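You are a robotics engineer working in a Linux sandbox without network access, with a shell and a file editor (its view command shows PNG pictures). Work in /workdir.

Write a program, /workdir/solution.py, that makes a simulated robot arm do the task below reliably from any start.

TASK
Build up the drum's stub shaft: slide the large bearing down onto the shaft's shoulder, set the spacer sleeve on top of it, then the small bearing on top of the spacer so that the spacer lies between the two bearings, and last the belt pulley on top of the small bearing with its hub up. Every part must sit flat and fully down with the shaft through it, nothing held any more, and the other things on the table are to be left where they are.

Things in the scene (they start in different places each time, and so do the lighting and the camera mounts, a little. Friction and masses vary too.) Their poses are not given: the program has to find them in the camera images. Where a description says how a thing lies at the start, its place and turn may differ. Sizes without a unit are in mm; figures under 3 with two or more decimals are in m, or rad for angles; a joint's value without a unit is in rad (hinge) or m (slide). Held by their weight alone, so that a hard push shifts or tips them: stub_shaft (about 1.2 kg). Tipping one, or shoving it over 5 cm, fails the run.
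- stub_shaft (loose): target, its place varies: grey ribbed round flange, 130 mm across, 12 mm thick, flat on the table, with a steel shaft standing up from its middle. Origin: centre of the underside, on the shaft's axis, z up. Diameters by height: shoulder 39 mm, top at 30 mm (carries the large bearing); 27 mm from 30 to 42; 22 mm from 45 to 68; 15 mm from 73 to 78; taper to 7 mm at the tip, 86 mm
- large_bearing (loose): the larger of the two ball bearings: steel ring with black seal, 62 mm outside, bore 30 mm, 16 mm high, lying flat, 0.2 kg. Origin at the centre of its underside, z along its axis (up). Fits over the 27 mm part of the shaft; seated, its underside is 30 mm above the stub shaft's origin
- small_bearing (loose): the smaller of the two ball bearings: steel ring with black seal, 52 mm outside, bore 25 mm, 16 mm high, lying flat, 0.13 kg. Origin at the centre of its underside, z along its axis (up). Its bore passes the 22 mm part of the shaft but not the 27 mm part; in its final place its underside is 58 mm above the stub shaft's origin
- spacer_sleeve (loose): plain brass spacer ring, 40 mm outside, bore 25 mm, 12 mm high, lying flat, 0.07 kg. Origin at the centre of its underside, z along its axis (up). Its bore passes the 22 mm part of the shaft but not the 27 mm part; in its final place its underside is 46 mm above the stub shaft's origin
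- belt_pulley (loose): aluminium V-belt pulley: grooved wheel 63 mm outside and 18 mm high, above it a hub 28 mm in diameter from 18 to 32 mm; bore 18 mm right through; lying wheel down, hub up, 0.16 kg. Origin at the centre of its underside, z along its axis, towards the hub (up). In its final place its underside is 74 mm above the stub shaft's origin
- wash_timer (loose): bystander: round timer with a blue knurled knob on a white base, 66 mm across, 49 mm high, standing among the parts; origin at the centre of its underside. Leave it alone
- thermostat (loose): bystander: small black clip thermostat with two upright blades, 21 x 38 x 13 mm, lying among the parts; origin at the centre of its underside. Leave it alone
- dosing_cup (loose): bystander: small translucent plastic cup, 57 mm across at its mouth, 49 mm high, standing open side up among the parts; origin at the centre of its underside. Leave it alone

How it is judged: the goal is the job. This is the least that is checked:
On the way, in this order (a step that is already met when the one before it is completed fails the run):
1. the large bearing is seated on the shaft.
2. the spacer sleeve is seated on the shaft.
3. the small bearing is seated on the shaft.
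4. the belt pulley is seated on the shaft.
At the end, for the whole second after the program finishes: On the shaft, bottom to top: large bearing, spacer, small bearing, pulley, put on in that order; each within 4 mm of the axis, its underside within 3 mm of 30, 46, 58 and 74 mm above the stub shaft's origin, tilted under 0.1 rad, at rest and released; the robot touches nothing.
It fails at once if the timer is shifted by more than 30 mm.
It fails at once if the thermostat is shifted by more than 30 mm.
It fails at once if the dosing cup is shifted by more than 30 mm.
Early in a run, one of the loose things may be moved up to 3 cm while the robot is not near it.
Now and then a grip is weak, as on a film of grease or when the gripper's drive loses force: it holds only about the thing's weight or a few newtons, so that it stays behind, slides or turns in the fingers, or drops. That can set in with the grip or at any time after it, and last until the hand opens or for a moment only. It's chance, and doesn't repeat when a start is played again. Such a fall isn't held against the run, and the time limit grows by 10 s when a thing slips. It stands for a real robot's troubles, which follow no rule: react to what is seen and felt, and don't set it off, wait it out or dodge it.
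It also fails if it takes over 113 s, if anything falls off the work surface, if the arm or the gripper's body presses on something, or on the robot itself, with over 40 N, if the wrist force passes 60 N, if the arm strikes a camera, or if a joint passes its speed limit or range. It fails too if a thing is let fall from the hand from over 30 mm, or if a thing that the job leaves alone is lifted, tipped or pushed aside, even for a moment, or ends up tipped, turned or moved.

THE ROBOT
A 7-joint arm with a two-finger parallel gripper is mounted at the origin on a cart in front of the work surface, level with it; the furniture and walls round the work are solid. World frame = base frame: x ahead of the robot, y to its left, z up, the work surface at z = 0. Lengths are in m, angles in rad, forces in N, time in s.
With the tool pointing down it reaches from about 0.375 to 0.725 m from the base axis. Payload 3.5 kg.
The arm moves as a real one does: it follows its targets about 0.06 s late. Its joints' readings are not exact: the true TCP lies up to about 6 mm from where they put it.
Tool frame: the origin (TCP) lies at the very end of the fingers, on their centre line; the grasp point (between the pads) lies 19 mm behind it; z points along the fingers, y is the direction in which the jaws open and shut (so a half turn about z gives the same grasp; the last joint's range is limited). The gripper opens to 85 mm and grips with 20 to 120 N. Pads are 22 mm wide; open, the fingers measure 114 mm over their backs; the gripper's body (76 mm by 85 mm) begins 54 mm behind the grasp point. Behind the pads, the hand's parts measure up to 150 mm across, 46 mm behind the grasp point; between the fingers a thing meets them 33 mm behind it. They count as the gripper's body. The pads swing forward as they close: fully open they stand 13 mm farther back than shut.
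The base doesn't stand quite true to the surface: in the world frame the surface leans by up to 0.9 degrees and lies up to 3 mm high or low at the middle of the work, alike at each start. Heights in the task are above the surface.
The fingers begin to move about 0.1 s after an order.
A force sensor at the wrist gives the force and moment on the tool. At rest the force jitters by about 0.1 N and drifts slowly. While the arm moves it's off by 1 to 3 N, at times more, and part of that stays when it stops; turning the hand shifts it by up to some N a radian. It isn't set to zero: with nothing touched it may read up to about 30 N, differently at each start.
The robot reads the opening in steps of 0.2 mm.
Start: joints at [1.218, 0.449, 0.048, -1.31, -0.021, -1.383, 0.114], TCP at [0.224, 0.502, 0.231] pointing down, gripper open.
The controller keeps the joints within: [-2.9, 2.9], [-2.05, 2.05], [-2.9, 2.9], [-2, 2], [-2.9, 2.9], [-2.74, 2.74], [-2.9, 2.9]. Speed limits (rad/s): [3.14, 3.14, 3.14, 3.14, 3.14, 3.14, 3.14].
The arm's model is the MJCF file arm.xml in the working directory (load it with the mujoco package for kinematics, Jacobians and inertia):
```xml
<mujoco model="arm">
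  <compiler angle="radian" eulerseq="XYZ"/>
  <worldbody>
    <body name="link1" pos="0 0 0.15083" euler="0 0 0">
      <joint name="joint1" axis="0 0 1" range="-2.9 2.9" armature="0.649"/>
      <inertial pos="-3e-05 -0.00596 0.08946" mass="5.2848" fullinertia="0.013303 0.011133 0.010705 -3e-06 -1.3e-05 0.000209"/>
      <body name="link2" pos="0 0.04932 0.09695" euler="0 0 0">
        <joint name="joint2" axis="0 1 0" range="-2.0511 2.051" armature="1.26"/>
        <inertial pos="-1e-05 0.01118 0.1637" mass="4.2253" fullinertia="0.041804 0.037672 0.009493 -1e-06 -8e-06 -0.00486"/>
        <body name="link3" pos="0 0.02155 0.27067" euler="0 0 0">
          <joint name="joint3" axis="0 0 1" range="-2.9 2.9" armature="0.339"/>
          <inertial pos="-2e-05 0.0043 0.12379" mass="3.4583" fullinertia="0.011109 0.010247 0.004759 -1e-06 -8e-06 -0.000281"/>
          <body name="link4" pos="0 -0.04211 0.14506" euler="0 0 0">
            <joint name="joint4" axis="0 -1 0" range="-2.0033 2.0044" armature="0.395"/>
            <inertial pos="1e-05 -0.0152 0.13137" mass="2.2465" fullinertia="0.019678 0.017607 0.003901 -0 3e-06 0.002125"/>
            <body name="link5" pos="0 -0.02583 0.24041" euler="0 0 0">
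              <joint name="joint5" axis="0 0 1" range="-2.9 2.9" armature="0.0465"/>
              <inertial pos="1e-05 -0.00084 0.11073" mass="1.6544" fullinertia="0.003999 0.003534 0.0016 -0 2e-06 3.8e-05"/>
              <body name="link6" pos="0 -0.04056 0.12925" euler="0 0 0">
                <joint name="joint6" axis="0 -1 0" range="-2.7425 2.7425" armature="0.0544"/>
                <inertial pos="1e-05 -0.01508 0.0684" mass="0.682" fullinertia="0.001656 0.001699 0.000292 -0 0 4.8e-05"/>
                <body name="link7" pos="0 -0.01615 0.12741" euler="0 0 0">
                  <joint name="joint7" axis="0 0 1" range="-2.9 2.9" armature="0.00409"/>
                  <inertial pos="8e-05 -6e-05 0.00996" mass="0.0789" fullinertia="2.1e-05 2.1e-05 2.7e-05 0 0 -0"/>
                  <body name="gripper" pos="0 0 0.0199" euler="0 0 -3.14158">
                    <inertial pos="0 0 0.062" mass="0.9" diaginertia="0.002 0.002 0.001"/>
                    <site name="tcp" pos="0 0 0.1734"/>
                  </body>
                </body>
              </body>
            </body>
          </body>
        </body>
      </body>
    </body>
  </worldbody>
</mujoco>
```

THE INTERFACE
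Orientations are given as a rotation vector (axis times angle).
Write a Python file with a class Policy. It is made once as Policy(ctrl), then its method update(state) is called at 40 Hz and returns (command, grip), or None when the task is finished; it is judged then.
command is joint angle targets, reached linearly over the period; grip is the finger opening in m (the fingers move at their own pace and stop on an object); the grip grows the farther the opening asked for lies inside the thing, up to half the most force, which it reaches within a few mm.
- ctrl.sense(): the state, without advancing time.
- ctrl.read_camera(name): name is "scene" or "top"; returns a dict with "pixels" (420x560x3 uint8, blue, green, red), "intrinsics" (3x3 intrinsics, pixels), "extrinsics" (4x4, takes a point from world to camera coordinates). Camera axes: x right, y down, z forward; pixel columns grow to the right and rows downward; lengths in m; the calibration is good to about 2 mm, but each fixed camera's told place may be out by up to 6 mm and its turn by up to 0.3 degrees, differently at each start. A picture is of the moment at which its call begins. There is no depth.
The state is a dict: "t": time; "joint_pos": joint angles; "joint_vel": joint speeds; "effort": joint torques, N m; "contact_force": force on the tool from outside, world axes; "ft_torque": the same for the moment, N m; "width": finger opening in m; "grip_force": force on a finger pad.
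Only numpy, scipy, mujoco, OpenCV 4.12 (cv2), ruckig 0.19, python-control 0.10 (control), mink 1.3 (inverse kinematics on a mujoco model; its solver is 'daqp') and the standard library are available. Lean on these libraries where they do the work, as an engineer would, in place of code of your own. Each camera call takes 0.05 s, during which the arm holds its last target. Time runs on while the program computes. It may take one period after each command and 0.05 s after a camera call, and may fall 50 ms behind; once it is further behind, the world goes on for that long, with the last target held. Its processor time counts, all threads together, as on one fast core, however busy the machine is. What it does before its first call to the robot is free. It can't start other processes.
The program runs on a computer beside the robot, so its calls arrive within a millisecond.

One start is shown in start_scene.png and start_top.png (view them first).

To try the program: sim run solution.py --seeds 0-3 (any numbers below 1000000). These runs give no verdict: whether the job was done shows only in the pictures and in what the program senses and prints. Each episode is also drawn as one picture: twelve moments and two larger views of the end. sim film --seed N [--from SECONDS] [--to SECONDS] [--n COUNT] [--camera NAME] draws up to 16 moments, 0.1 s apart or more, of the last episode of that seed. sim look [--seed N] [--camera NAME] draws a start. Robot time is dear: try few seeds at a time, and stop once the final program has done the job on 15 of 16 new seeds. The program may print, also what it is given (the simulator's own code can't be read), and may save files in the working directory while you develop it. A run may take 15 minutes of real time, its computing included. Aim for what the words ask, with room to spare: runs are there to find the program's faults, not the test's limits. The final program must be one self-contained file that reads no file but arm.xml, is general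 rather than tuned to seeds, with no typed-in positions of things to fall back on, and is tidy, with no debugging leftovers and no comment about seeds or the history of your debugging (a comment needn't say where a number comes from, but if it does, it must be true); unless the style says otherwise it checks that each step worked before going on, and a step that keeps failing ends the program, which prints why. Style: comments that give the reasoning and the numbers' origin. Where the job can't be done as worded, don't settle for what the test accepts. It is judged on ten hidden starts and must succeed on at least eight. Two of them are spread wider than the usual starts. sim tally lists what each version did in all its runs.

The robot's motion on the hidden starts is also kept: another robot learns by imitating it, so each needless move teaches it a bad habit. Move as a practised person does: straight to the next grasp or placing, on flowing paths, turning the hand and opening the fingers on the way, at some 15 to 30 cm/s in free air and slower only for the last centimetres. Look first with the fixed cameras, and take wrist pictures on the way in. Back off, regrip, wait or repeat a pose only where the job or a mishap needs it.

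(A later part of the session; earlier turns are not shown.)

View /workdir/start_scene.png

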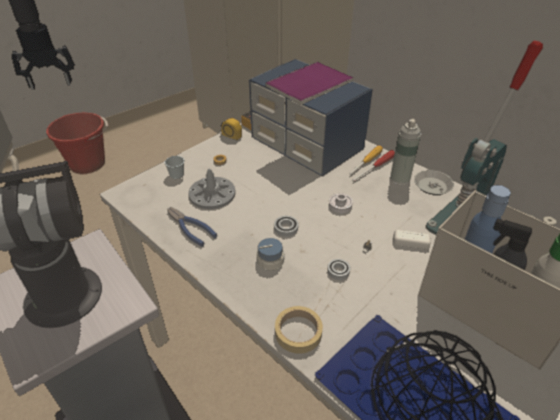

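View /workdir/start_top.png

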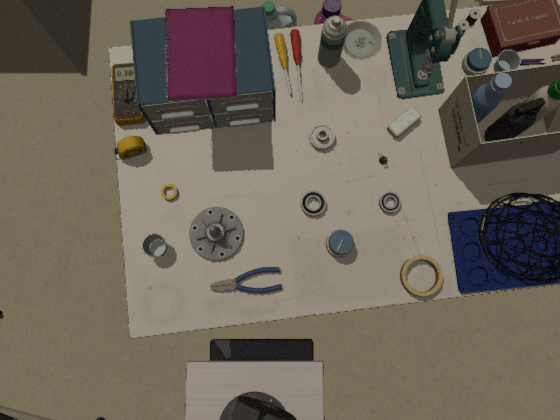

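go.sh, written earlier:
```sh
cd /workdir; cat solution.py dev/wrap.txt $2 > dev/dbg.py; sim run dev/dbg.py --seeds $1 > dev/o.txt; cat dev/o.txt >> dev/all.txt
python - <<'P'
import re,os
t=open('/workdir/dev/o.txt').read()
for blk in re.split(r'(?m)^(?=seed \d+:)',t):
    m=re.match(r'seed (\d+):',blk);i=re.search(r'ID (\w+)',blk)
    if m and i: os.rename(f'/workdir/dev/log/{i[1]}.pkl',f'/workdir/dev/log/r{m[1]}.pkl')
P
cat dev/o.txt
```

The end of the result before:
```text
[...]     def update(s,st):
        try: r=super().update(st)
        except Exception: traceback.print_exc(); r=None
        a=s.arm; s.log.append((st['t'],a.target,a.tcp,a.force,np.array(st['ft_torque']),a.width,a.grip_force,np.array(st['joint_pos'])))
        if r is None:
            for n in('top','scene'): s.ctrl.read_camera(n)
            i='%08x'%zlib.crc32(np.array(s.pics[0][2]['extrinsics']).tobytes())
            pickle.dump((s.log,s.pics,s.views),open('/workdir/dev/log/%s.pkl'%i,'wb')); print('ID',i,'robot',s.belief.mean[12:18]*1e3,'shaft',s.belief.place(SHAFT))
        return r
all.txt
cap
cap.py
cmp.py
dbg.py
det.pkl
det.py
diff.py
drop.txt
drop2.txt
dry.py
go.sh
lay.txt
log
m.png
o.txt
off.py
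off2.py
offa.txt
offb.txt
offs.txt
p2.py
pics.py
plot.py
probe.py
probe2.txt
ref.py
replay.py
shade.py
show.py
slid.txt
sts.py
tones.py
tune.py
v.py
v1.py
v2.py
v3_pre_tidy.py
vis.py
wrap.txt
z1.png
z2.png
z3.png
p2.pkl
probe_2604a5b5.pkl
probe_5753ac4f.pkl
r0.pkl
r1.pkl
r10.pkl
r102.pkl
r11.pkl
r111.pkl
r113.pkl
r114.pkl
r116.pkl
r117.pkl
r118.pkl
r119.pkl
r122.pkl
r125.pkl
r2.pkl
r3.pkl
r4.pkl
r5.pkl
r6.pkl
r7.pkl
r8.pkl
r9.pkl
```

```bash
cd /workdir && cat dev/v2.py dev/wrap.txt > dev/dbg2.py && sed -e 's#cat solution.py dev/wrap.txt#cat ${SRC:-solution.py} dev/wrap.txt#' -i dev/go.sh && SRC=dev/v2.py bash dev/go.sh 207 | cut -c1-200; cat dev/plot.py
```

```text
seed 207: ran (28.12 s, 0.79 s of it while the program computed)
  peaks (forces smoothed over 0.04 s; joint_speed as a share of its limit): {'wrist_N': 19.63, 'joint_speed': 0.3}
  printed:
      0.05 survey stub shaft [0.64 0.29 0.23] [ 0.56 -0.06  0.  ] grip [0. 0. 0.]
      0.05 survey large bearing [0.83 0.3  0.29] [ 0.54 -0.31  0.  ] grip [0. 0. 0.]
      0.05 survey spacer [0.8  0.38 0.26] [ 0.37 -0.23  0.  ] grip [0. 0. 0.]
      0.05 survey small bearing [0.74 0.25 0.26] [0.55 0.16 0.  ] grip [0. 0. 0.]
      0.05 survey pulley [0.86 0.37 0.26] [ 0.58 -0.2   0.  ] grip [0. 0. 0.]
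      4.44 track large bearing scene 0.857 [0 0] 1 grip [0. 0. 0.]
      5.52 held large bearing scene 0.789 [0.76 0.18] 0.575 grip [ 0.12  0.   -0.24]
      5.52 track stub shaft scene 0.647 [ 3 -3] 1 grip [-0.13 -0.01 -0.3 ]
      5.52 MOVED stub shaft [ 9.54  3.   -0.  ] grip [-0.13 -0.01 -0.3 ]
      7.22 held large bearing scene 0.832 [-0.25 -0.15] 0.73 grip [-0.13 -0.01 -0.3 ]
      7.22 track stub shaft scene 0.841 [ 1 -1] 0.977 grip [-0.16  0.23 -0.2 ]
      9.19 seat large bearing -0.000148 [0.06 0.26 7.77] grip [-0.21  0.22 -0.2 ]
      9.22 track spacer top 0.862 [0 0] 1 grip [-0.21  0.22 -0.2 ]
      9.22 track small bearing top 0 [-16 -16] 0 grip [-0.2   0.23 -0.2 ]
      9.22 track pulley top 0.884 [0 0] 1 grip [-0.2   0.23 -0.2 ]
      9.27 track spacer scene 0.794 [0 0] 1 grip [-0.2   0.23 -0.2 ]
      9.27 track small bearing scene 0.611 [0 0] 1 grip [-0.21  0.23 -0.2 ]
      9.27 track pulley scene 0.9 [0 0] 1 grip [-0.16  0.22 -0.2 ]
    9.4 s, large bearing: seated, felt -0.1 mm from the height expected
      11.02 track spacer scene 0.801 [0 0] 1 grip [-0.15  0.22 -0.2 ]
      12.09 held spacer scene 0.786 [-0.23 -0.01] 0.501 grip [ 0.18  0.   -1.91]
      12.09 track stub shaft scene 0.894 [0 0] 0.338 grip [ 0.52  0.03 -1.91]
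      13.82 held spacer scene 0.783 [-0.01 -0.18] 0.595 grip [ 0.51  0.03 -1.91]
      13.82 track stub shaft scene 0.882 [0 0] 0.702 grip [ 0.5   0.04 -1.78]
      15.47 seat spacer 0.000495 [-0.01  0.68  5.58] grip [ 0.49  0.04 -1.78]
      15.49 track small bearing top 0 [-16 -16] 0 grip [ 0.49  0.04 -1.78]
      15.49 track pulley top 0.885 [0 0] 1 grip [ 0.49  0.04 -1.78]
      15.54 track small bearing scene 0.616 [0 0] 1 grip [ 0.5   0.04 -1.78]
      15.54 track pulley scene 0.899 [0 0] 1 grip [ 0.52  0.03 -1.77]
    15.6 s, spacer: seated, felt +0.5 mm from the height expected
      17.07 track small bearing scene 0.596 [0 0] 1 grip [ 0.53  0.03 -1.78]
      18.17 held small bearing scene 0.733 [-0.25 -0.35] 0.651 grip [-0.15  0.   -0.6 ]
      18.17 track stub shaft scene 0.951 [0 0] 0.709 grip [ 0.61  0.02 -0.44]
      19.72 held small bearing scene 0.664 [-0.02 -0.92] 0.686 grip [ 0.61  0.02 -0.44]
      19.72 track stub shaft scene 0.891 [0 0] 0.692 grip [2.32 0.08 0.23]
      21.12 seat small bearing 0.0004 [0.04 0.11 4.43] grip [2.31 0.08 0.23]
      21.14 track pulley top 0.885 [0 0] 1 grip [2.31 0.08 0.23]
      21.19 track pulley scene 0.898 [0 0] 1 grip [2.32 0.08 0.23]
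    21.3 s, small bearing: seated, felt +0.4 mm from the height expected
      22.32 track pulley scene 0.822 [0 0] 1 grip [2.32 0.08 0.24]
      23.44 held pulley scene 0.822 [ 0.11 -0.2 ] 0.599 grip [ -0.47   0.   -20.78]
      23.44 track stub shaft scene 0.743 [0 0] 0.609 grip [ -0.08  -0.01 -20.69]
      24.72 held pulley scene 0.647 [0.95 0.1 ] 0.652 grip [ -0.09  -0.01 -20.69]
      24.72 track stub shaft scene 0.929 [0 0] 0.682 grip [ -0.03  -1.55 -20.72]
      25.82 seat pulley -0.000382 [ 0.06 -0.45  4.37] grip [ -0.03  -1.55 -20.72]
    26.0 s, pulley: seated, felt -0.4 mm from the height expected
    Done at 26.7 s: all four parts are seated
    ID fcea3756 robot [-0.18  1.43  2.92 -1.75  1.53 -0.93] shaft [ 0.58 -0.06  0.  ]
seed 207 drawn, picture: /workdir/pics/film_86_207.png
1 run
import numpy as np,cv2
def plot(t,rows,fn,W=1700,H=220):
    out=[]
    for name,Y in rows:
        Y=np.asarray(Y,float).reshape(len(t),-1); im=np.full((H,W,3),255,np.uint8); lo,hi=np.nanmin(Y),np.nanmax(Y)+1e-9
        X=(t-t[0])/(t[-1]-t[0])*(W-70)+60
        step=1 if t[-1]-t[0]>6 else .25
        for s in np.arange(np.ceil(t[0]),t[-1],step):
            x=int((s-t[0])/(t[-1]-t[0])*(W-70)+60);cv2.line(im,(x,0),(x,H),(225,)*3);cv2.putText(im,'%g'%s,(x,H-3),0,.35,(0,0,0))
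        for v in np.linspace(lo,hi,5):
            y=int(H-15-(v-lo)/(hi-lo)*(H-30));cv2.line(im,(60,y),(W,y),(225,)*3);cv2.putText(im,'%.3g'%v,(0,y),0,.4,(0,0,0))
        for k in range(Y.shape[1]):
            cv2.polylines(im,[np.int32(np.c_[X,H-15-(Y[:,k]-lo)/(hi-lo)*(H-30)]*16)],False,[(0,0,255),(0,160,0),(255,0,0),(0,0,0),(200,0,200),(0,180,200),(150,150,0)][k],1,cv2.LINE_AA,4)
        cv2.putText(im,name,(70,14),0,.5,(0,0,0));out.append(im)
    cv2.imwrite(fn,np.vstack(out))
```

```bash
cd /workdir && sim film --seed 204 --from 5.6 --to 11.6 --n 16 --camera scene; cat dev/vis.py dev/replay.py; cat dev/v.py
```

```bash
cd /workdir && grep -E "^seed|held|seat " dev/all.txt | awk '/held/{print}' | sed 's/  */ /g' | awk '{print}' | wc -l; grep -E " seat " dev/all.txt | sed 's/  */ /g' | awk '{for(i=1;i<=NF;i++) if($i ~ /^-?[0-9.]+e?-?[0-9]*$/ && i>2){print $i*1000; break}}' | sort -n | tr '\n' ' '; sed -n '/def see_held(self, part/,/def sighting/p' dev/v2.py
```

```text
picture: /workdir/pics/part_1_204.png
import numpy as np, cv2
from scipy.spatial.transform import Rotation as Rot
cv2.setNumThreads(1)
MM=1e-3
def bearing(R,b,s0,s1):
    return [("wall",R,0,R,16,"side"),("face",R,16,"steel"),("face",s1,16,"seal"),("face",s0,16,"steel"),("bore",b,0,16,"bore")]
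SH=dict(
 large=bearing(31,15,19.5,26.5), small=bearing(26,12.5,16.5,22),
 spacer=[("wall",20,0,20,12,"bside"),("face",20,12,"brass"),("bore",12.5,0,12,"bbore")],
 pulley=[("wall",31.5,0,31.5,3,"side"),("wall",31.5,3,22,9,"groove"),("wall",22,9,31.5,15,"side"),("wall",31.5,15,31.5,18,"side"),("face",31.5,18,"alu"),("wall",14,18,14,32,"hub"),("face",14,32,"alu"),("bore",9,0,32,"bore")],
 shaft=[("wall",65,0,65,12,"side"),("face",65,12,"cast"),("wall",24,12,24,22,"hub"),("face",24,22,"cast"),("wall",19.5,22,19.5,30,"hub"),("face",19.5,30,"steel"),("wall",13.5,30,13.5,42,"pin"),("wall",13.5,42,11,45,"pin"),("wall",11,45,11,68,"pin"),("wall",11,68,7.5,73,"pin"),("wall",7.5,73,7.5,78,"pin"),("wall",7.5,78,3.5,86,"pin")])
TONE=dict(table=1,side=.55,steel=.85,seal=.25,bore=.5,brass=.25,bside=.2,bbore=.2,groove=.7,alu=1.02,hub=.6,cast=.68,pin=.5)
SS=4
BLUR={'top':.65,'scene':.9}
ANG=np.linspace(0,2*np.pi,40,endpoint=False);CIRCLE=np.c_[np.cos(ANG),np.sin(ANG),0*ANG]
def project(P,X):
    h=X@P[:,:3].T+P[:,3];return h[...,:2]/h[...,2:]
class Template:
    def __init__(s,shape,P,at,blur,blockers=(),turn=np.eye(3)):
        ring=lambda r,z: project(P,at+(CIRCLE*r+[0,0,z])*MM@turn.T)
        s.anchor=project(P,at)
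        pts=np.vstack([np.vstack([ring(k[1],k[2]),ring(k[3],k[4])]) for k in shape if k[0]=='wall'])
        s.lo=np.floor(pts.min(0)).astype(int)-4; s.size=np.ceil(pts.max(0)).astype(int)+5-s.lo
        def fill(img,px,v):
            cv2.fillConvexPoly(img,cv2.convexHull(np.int32(np.round(((px-s.lo+.5)*SS-.5)*16))),v,cv2.LINE_8,4);return img
        lab=np.zeros(s.size[::-1]*SS,np.uint8); names=['table']
        for kind,*g,name in shape:
            if name not in names: names.append(name)
            v=names.index(name)
            e=-.35 # fill draws half a subpixel too wide
            if kind=='wall': fill(lab,np.vstack([ring(g[0]+e,g[1]),ring(g[2]+e,g[3])]),v)
            elif kind=='face': fill(lab,ring(g[0]+e,g[1]),v)
            else:
                top=fill(np.zeros_like(lab),ring(g[0]+e,g[2]),1); lab[top>0]=v
                lab[fill(np.zeros_like(lab),ring(g[0]+e,g[1]),1)&top>0]=0
        s.names=names
        s.cover=np.dstack([cv2.GaussianBlur(cv2.resize(np.float32(lab==k),tuple(s.size*2),interpolation=cv2.INTER_AREA),(0,0),blur*2) for k in range(len(names))])
        hid=np.zeros_like(lab)
        for b in blockers: fill(hid,project(P,b),1)
        small=lambda m:cv2.resize(np.float32(m),tuple(s.size),interpolation=cv2.INTER_AREA)
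        disc=lambda r:cv2.getStructuringElement(cv2.MORPH_ELLIPSE,(2*r+1,)*2)
        body=np.uint8(lab>0)
        s.free=small(cv2.dilate(hid,disc(5)))<.3
        s.mask=(small(cv2.dilate(body,disc(9)))>.5)&s.free
        s.grey=cv2.resize(s.cover@np.float32([TONE[n] for n in names]),tuple(s.size),interpolation=cv2.INTER_AREA)
    def layers(s,d):
        M=np.array([[2,0,.5-2*d[0]],[0,2,.5-2*d[1]]])
        return cv2.warpAffine(s.cover,M,tuple(s.size),flags=cv2.INTER_LINEAR|cv2.WARP_INVERSE_MAP,borderMode=cv2.BORDER_REPLICATE)
def crop(img,lo,size):
    ys=np.clip(np.arange(lo[1],lo[1]+size[1]),0,img.shape[0]-1);xs=np.clip(np.arange(lo[0],lo[0]+size[0]),0,img.shape[1]-1)
    return img[np.ix_(ys,xs)]
def hp(a): return a-cv2.GaussianBlur(a,(0,0),2.5)
class Picture:
    def __init__(s,px):
        s.bgr=np.float32(px)
        s.bgr/=np.median(s.bgr[150:290:4,200:400:4].reshape(-1,3),0)
        s.grey=hp(np.log(s.bgr.mean(2)+.25))
        s.yellow=hp(np.log(s.bgr[...,0]+.1)-np.log(s.bgr[...,2]+.1))
def correlate(pic,T,reach,yellow):
    img=crop(pic.yellow if yellow else pic.grey,T.lo-reach,T.size+2*reach)
    if yellow: t=hp(cv2.resize(T.cover[...,0],tuple(T.size),interpolation=cv2.INTER_AREA))
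    else: t=hp(np.log(T.grey+.25))
    m=np.float32(T.mask); t=(t-t[T.mask].mean())*m
    c=lambda a,b:cv2.matchTemplate(a,b,cv2.TM_CCORR)
    en=c(img*img,m)-c(img,m)**2/m.sum()
    return c(img,t)/np.sqrt((en+.15*(t*t).sum())*(t*t).sum())
def refine(pic,T,shift,show=False):
    img=crop(pic.bgr,T.lo+shift,T.size); m=T.mask; y=img[m]
    vv,uu=np.nonzero(m); u=(uu-uu.mean())/uu.std(); v=(vv-vv.mean())/vv.std()
    a=np.arctan2(v,u); d=np.zeros(2); w=np.ones(len(y))
    for it in range(6):
        L=T.layers(d); cols=[]
        for k,n in enumerate(T.names):
            if n=='table': f=[1,u,v,u*v,u*u,v*v]
            elif n in('steel','seal','alu','cast','brass'): f=[1]
            else: f=[1,u,u*u]
            cols+=[(k,g+0*u) for g in f]
        Lm=L[m];idx=[k for k,_ in cols];F=np.array([g for _,g in cols]).T
        B=Lm[:,idx]*F; Bw=B*w[:,None]; H=Bw.T@B+1e-2*np.eye(len(idx))
        c=np.linalg.solve(H,Bw.T@y); r=y-B@c
        gy,gx=[(T.layers(d+e)-T.layers(d-e))[m]/.5 for e in (np.array([0,.25]),np.array([.25,0]))]
        G=np.stack([(g[:,idx]*F)@c for g in (gx,gy)],-1)
        G-=(B@np.linalg.solve(H,Bw.T@G.reshape(len(y),-1))).reshape(G.shape)
        e=np.sqrt((r*r).mean(1)); sc=max(2*np.median(e),.02); w=1/(1+(e/sc)**2)
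        A=np.einsum('n,nca,ncb->ab',w,G,G)
        d=d+np.clip(np.linalg.solve(A,np.einsum('n,nca,nc->a',w,G,r)),-.6,.6)
    cov=np.linalg.inv(A/3)*(w*e*e).sum()/w.sum()
    if show:
        mod=img*0;mod[m]=B@c;return T.anchor+shift+d,cov,img,mod,np.mean(np.log(1+(e/.04)**2))
    return T.anchor+shift+d,cov
def onplane(P,px,z):
    h=np.linalg.solve(np.c_[P[:,:2],P[:,2]*z+P[:,3]],np.r_[px,1]);return np.r_[h[:2]/h[2],z]
def camP(c): return np.array(c['intrinsics'])@np.array(c['extrinsics'])[:3]
def peak(S):
    i=np.unravel_index(S.argmax(),S.shape);return S[i],np.array(i[::-1])-(np.array(S.shape[::-1])-1)//2
import sys,pickle,os,io,contextlib; sys.path.insert(0,'/workdir'); os.chdir('/workdir')
from solution import *
np.set_printoptions(precision=2,suppress=True,linewidth=170)
def record(seed):
    L,pics,_=pickle.load(open('dev/log/r%d.pkl'%seed,'rb')); k=[0]
    class C:
        def sense(s): return pics[k[0]][1]
        def read_camera(s,n): assert pics[k[0]][0]==n; k[0]+=1; return pics[k[0]-1][2]
    p=Policy(C()); calls=[]; depth=[0]
    for m in('lay','see','take','loosen','see_held','restart'):
        def w(*a,m=m,f=getattr(p.belief,m)):
            if not depth[0]: calls.append((m,a))
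            depth[0]+=1; r=f(*a); depth[0]-=1; return r
        setattr(p.belief,m,w)
    for i,l in enumerate(L):
        st=dict(t=l[0],joint_pos=l[7],contact_force=l[3],width=l[5],grip_force=l[6])
        if p.update(st) is None: break
    return calls
R=[]
for s in map(int,sys.argv[1:]):
    try: R.append(record(s))
    except Exception as e: print(s,repr(e))
mu=np.zeros(6)
for it in range(3):
    H=np.eye(6)/np.r_[[.002]*3,[.004]*3]**2; g=-H@mu; first=[]
    for calls in R:
        b=Belief(); b.mean[12:18]=mu; P0=np.linalg.inv(b.cov[12:18,12:18]); res=[]
        for m,a in calls:
            if m=='see_held': res.append(a[1]-project(b.camera(a[0]),b.held_place(a[0])))
            getattr(b,m)(*a)
        H=H+P0-P0@b.cov[12:18,12:18]@P0; g=g+P0@(b.mean[12:18]-mu); first.append(res[0])
    print(np.array(first).T); mu=mu+np.linalg.solve(H,g); print(mu*1e3,np.sqrt(np.diag(np.linalg.inv(H)))*1e3)
import pickle,numpy as np
from plot import plot
L=pickle.load(open('/workdir/dev/log/p2.pkl','rb'))
t,c,m,f=[np.array(x) for x in zip(*L)]
cl=np.array([np.interp(t-.075,t,c[:,k]) for k in range(3)]).T
plot(t,[('pos',m),('err',np.clip(1e3*(m-cl),-4,4)),('v',np.linalg.norm(np.gradient(m,t,axis=0),axis=1)),('F',f-f[0])],'/workdir/dev/m.png')
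```

```text
197
-1.15 -0.933 -0.845 -0.706 -0.685 -0.575 -0.556 -0.539 -0.527 -0.487 -0.473 -0.462 -0.389 -0.389 -0.386 -0.382 -0.371 -0.349 -0.33 -0.296 -0.29 -0.285 -0.283 -0.274 -0.263 -0.258 -0.246 -0.219 -0.216 -0.203 -0.183 -0.161 -0.152 -0.148 -0.119 -0.116 -0.111 -0.0899 -0.0892 -0.0887 -0.0362 -0.0333 -0.0204 -0.00369 0.000347 0.00328 0.0136 0.0565 0.0575 0.073 0.0782 0.0825 0.0967 0.102 0.124 0.138 0.177 0.198 0.215 0.221 0.224 0.23 0.256 0.266 0.272 0.295 0.298 0.32 0.324 0.336 0.38 0.4 0.403 0.419 0.425 0.442 0.495 0.525 0.567 0.587 0.672 0.855 0.916 4.26 39     def see_held(self, part, picture, deviation):
        """Measures the part's place in the hand. In deep shade it may not show; the place then
        stays as reckoned at the grasp, and the force does the rest."""
        belief = self.belief
        drawing = self.drawing(part, picture, belief.held_place(picture), lean=lean_of(picture.hand[:, 2]))
        score, shift = max((drawing.search(5, light) for light in (self.light, None)), key=lambda found: found[0])
        self.note("held", part, picture, score, drawing.refine(shift) - drawing.origin if score > SEEN else shift, drawing.in_view)
        if score < SURE:
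            return
        pixel = drawing.refine(shift)
        if not belief.see_held(picture, pixel, deviation):
            # Too far off for the cameras' error: it has slid, which its weight makes likeliest downwards.
            self.note("SLID", part)
            belief.loosen(belief.GRIP, (0.002, 0, 0.006))
            belief.see_held(picture, pixel, deviation)

    def sighting(self, part, pictures, place, lean=(0, 0), reach=0):
```

View /workdir/pics/part_1_204.png

```bash
cd /workdir && grep -E "^seed [0-9]+:|SLID| held " dev/all.txt | sed 's/  */ /g' | python -c "
import sys,re,numpy as np
R=[]
for l in sys.stdin:
    if l.startswith('seed'): seed=l.split(':')[0]; continue
    if 'SLID' in l: print(seed,l.strip()); continue
    m=re.search(r'([\d.]+) held (.*) scene ([\d.-]+) \[ ?([-\d.e]+) +([-\d.e]+) ?\] ([\d.]+)',l)
    if m: R.append((seed,float(m[1]),m[2],*map(float,m.groups()[2:])))
for r in R:
    if r[3]>.55 and np.hypot(r[4],r[5])>.7: print(r)
print(len(R), sum(r[3]<.55 for r in R))
"; diff <(grep -v 'self.note' dev/v2.py) solution.py
```

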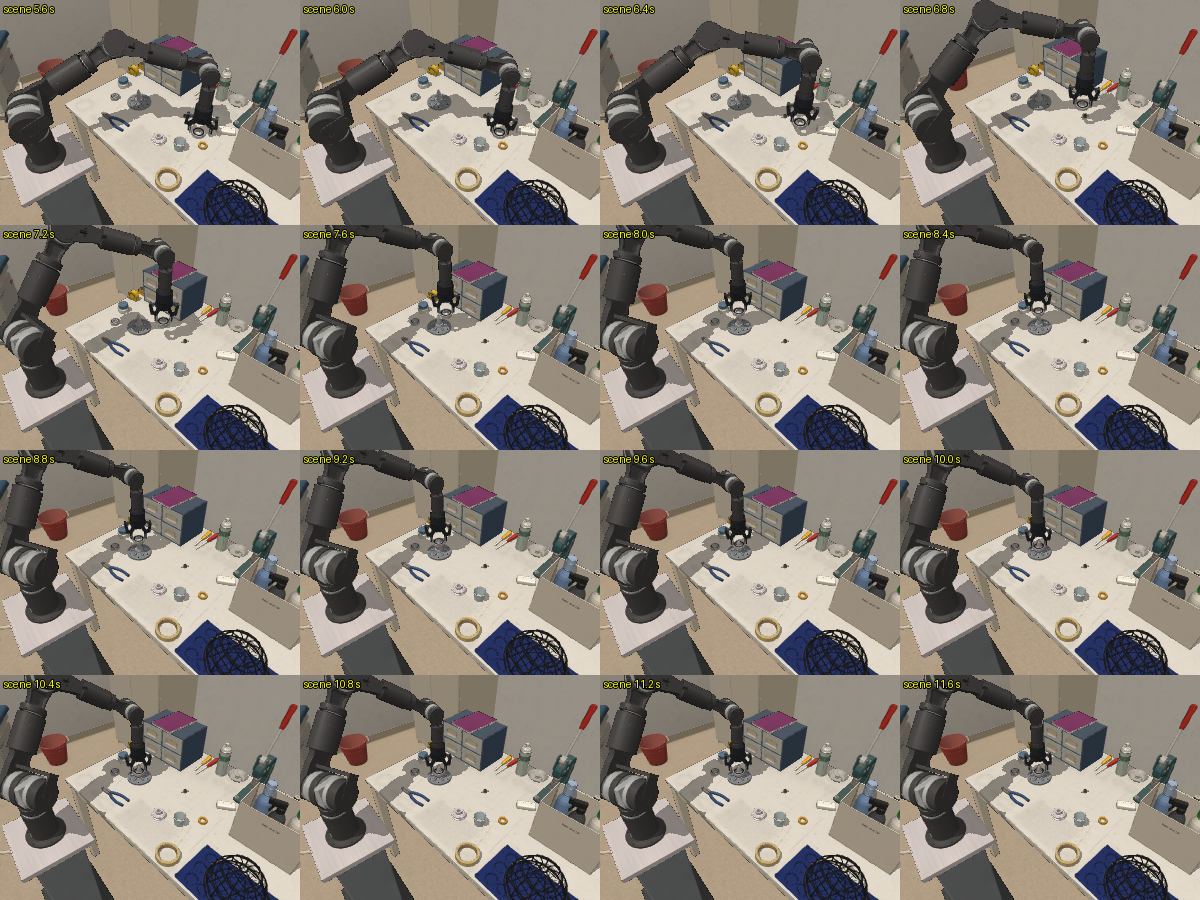

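```text
('seed 1', 4.92, 'large bearing', 0.677, -2.64, -0.88, 0.618)
('seed 2', 5.33, 'large bearing', 0.733, -2.3, -0.06, 0.577)
('seed 2', 12.33, 'spacer', 0.787, 0.96, 0.51, 0.547)
('seed 2', 13.98, 'spacer', 0.751, -0.48, -0.65, 0.621)
('seed 3', 6.39, 'large bearing', 0.809, -0.73, 0.93, 0.77)
('seed 4', 4.9, 'large bearing', 0.799, -0.89, -0.96, 0.452)
('seed 4', 10.6, 'large bearing', 0.783, -1.56, -0.49, 0.68)
('seed 5', 4.34, 'large bearing', 0.772, -0.94, -0.1, 0.675)
('seed 5', 24.83, 'spacer', 0.712, -0.06, 0.75, 0.627)
('seed 6', 5.04, 'large bearing', 0.798, -0.7, -0.11, 0.564)
('seed 7', 5.12, 'large bearing', 0.715, -1.69, -0.46, 0.573)
('seed 7', 7.0, 'large bearing', 0.678, -0.49, 0.73, 0.753)
('seed 9', 4.44, 'large bearing', 0.852, -0.86, -0.18, 0.619)
('seed 10', 4.52, 'large bearing', 0.658, -1.48, -0.15, 0.673)
('seed 11', 3.99, 'large bearing', 0.695, -2.9, -0.13, 0.646)
('seed 11', 5.44, 'large bearing', 0.872, 0.06, -0.85, 0.674)
('seed 114', 5.12, 'large bearing', 0.813, -1.88, 0.49, 0.515)
('seed 114', 6.72, 'large bearing', 0.699, -0.47, 0.81, 0.76)
('seed 117', 7.28, 'large bearing', 0.714, -0.95, -0.33, 0.728)
('seed 102', 11.78, 'spacer', 0.76, -0.65, -0.4, 0.474)
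('seed 102', 13.1, 'spacer', 0.765, 0.09, -0.88, 0.628)
('seed 116', 5.62, 'large bearing', 0.864, -1.26, -0.85, 0.485)
('seed 118', 4.03, 'large bearing', 0.66, -2.22, 0.3, 0.697)
('seed 119', 4.74, 'large bearing', 0.856, -0.71, -0.1, 0.625)
('seed 119', 4.78, 'large bearing', 0.856, -0.71, -0.1, 0.625)
('seed 122', 5.49, 'large bearing', 0.853, -1.27, -0.23, 0.574)
('seed 125', 7.69, 'large bearing', 0.786, -0.74, 0.01, 0.749)
('seed 207', 5.52, 'large bearing', 0.789, 0.76, 0.18, 0.575)
('seed 207', 19.72, 'small bearing', 0.664, -0.02, -0.92, 0.686)
('seed 207', 24.72, 'pulley', 0.647, 0.95, 0.1, 0.652)
197 46
72c72
< # the flange's boss (judged from pictures).
---
> # step and the flange's boss (judged from pictures).
125,127c125,129
< # in a shadow; fitted to pictures. They serve the coarse search only: the fine fit frees all colours.
< TONE = {"table": 1.0, "side": 0.85, "steel": 1.0, "seal": 0.37, "bore": 0.85, "brass": 0.8, "groove": 1.0,
<         "wheel": 1.0, "step": 0.85, "hub": 0.85, "hub top": 1.0, "cast": 0.68, "rim": 0.67, "boss": 0.8, "pin": 0.77}
---
> # in a shadow; typical values in pictures. They serve the coarse search only: the fine fit frees all
> # colours.
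> TONE = {"table": 1.0, "side": 0.85, "steel": 1.0, "seal": 0.37, "bore": 0.85, "brass": 0.8,
>         "groove": 1.0, "wheel": 1.0, "step": 0.85, "hub": 0.85, "hub top": 1.0,
>         "cast": 0.68, "rim": 0.67, "boss": 0.8, "pin": 0.77}
140c142
< LAG = 0.075             # the task's 0.06 s, and half a period of interpolation
---
> LAG = 0.075             # from a command to the TCP's being there (measured)
219c221,224
<         self.base = None
---
>         # Set by the first state: the pose the strokes add to, the opening asked for, the force's zero.
>         self.base = self.opening = self.free_force = None
>         # From each state. Hand: its attitude; joints: their places.
>         self.time = self.width = self.force = self.grip_force = self.tcp = self.hand = self.joints = None
272c277
<         self.history.append((self.time + DT / 2, x, y))
---
>         self.history.append((self.time, x, y))
274c279
<         due = [np.interp(self.time - LAG + DT / 2, times, values) for values in (xs, ys)]
---
>         due = [np.interp(self.time - LAG, times, values) for values in (xs, ys)]
409c414,415
<         columns, rows = ((np.arange(n * FINE) + 0.5) / FINE - 0.5 + c for n, c in zip(self.size, self.corner - self.origin))
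---
>         columns, rows = ((np.arange(n * FINE) + 0.5) / FINE - 0.5 + c
>                          for n, c in zip(self.size, self.corner - self.origin))
516c522
<         own, robot = (rigid(*state[part].reshape(2, 3)) for part in (self.CAMERA[picture.name], self.ROBOT))
---
>         own, robot = (rigid(*state[block].reshape(2, 3)) for block in (self.CAMERA[picture.name], self.ROBOT))
520,523c526,529
<     def restart(self, part, value, deviation):
<         self.mean[part] = value
<         self.cov[part, :] = self.cov[:, part] = 0
<         self.loosen(part, deviation)
---
>     def restart(self, block, value, deviation):
>         self.mean[block] = value
>         self.cov[block, :] = self.cov[:, block] = 0
>         self.loosen(block, deviation)
525,526c531,532
<     def loosen(self, part, deviation):
<         self.cov[part, part] += np.diag(np.square(deviation))
---
>     def loosen(self, block, deviation):
>         self.cov[block, block] += np.diag(np.square(deviation))
604c610,611
<         furniture = cv2.dilate(wider_than(close(covered & (1 - shadow), 3), 9), disc(2)) & close(covered, 3) & (1 - shadow)
---
>         bulk = wider_than(close(covered & (1 - shadow), 3), 9)
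>         furniture = cv2.dilate(bulk, disc(2)) & close(covered, 3) & (1 - shadow)
637c644
< MOST_LEAN = 0.8         # beyond this the hand's body would meet the table before the pads a part
---
> MOST_LEAN = 0.8         # the hand isn't leaned past about 45 degrees, to keep its body off the table
759c766
<         # The pulley is as bright as the table and shows only by its shading, so that comes first.
---
>         # The pulley is as bright as the table and shows only by its shading, so it needs the light.
857,859d863
< 
<     def note(self, *a):
<         pass
```

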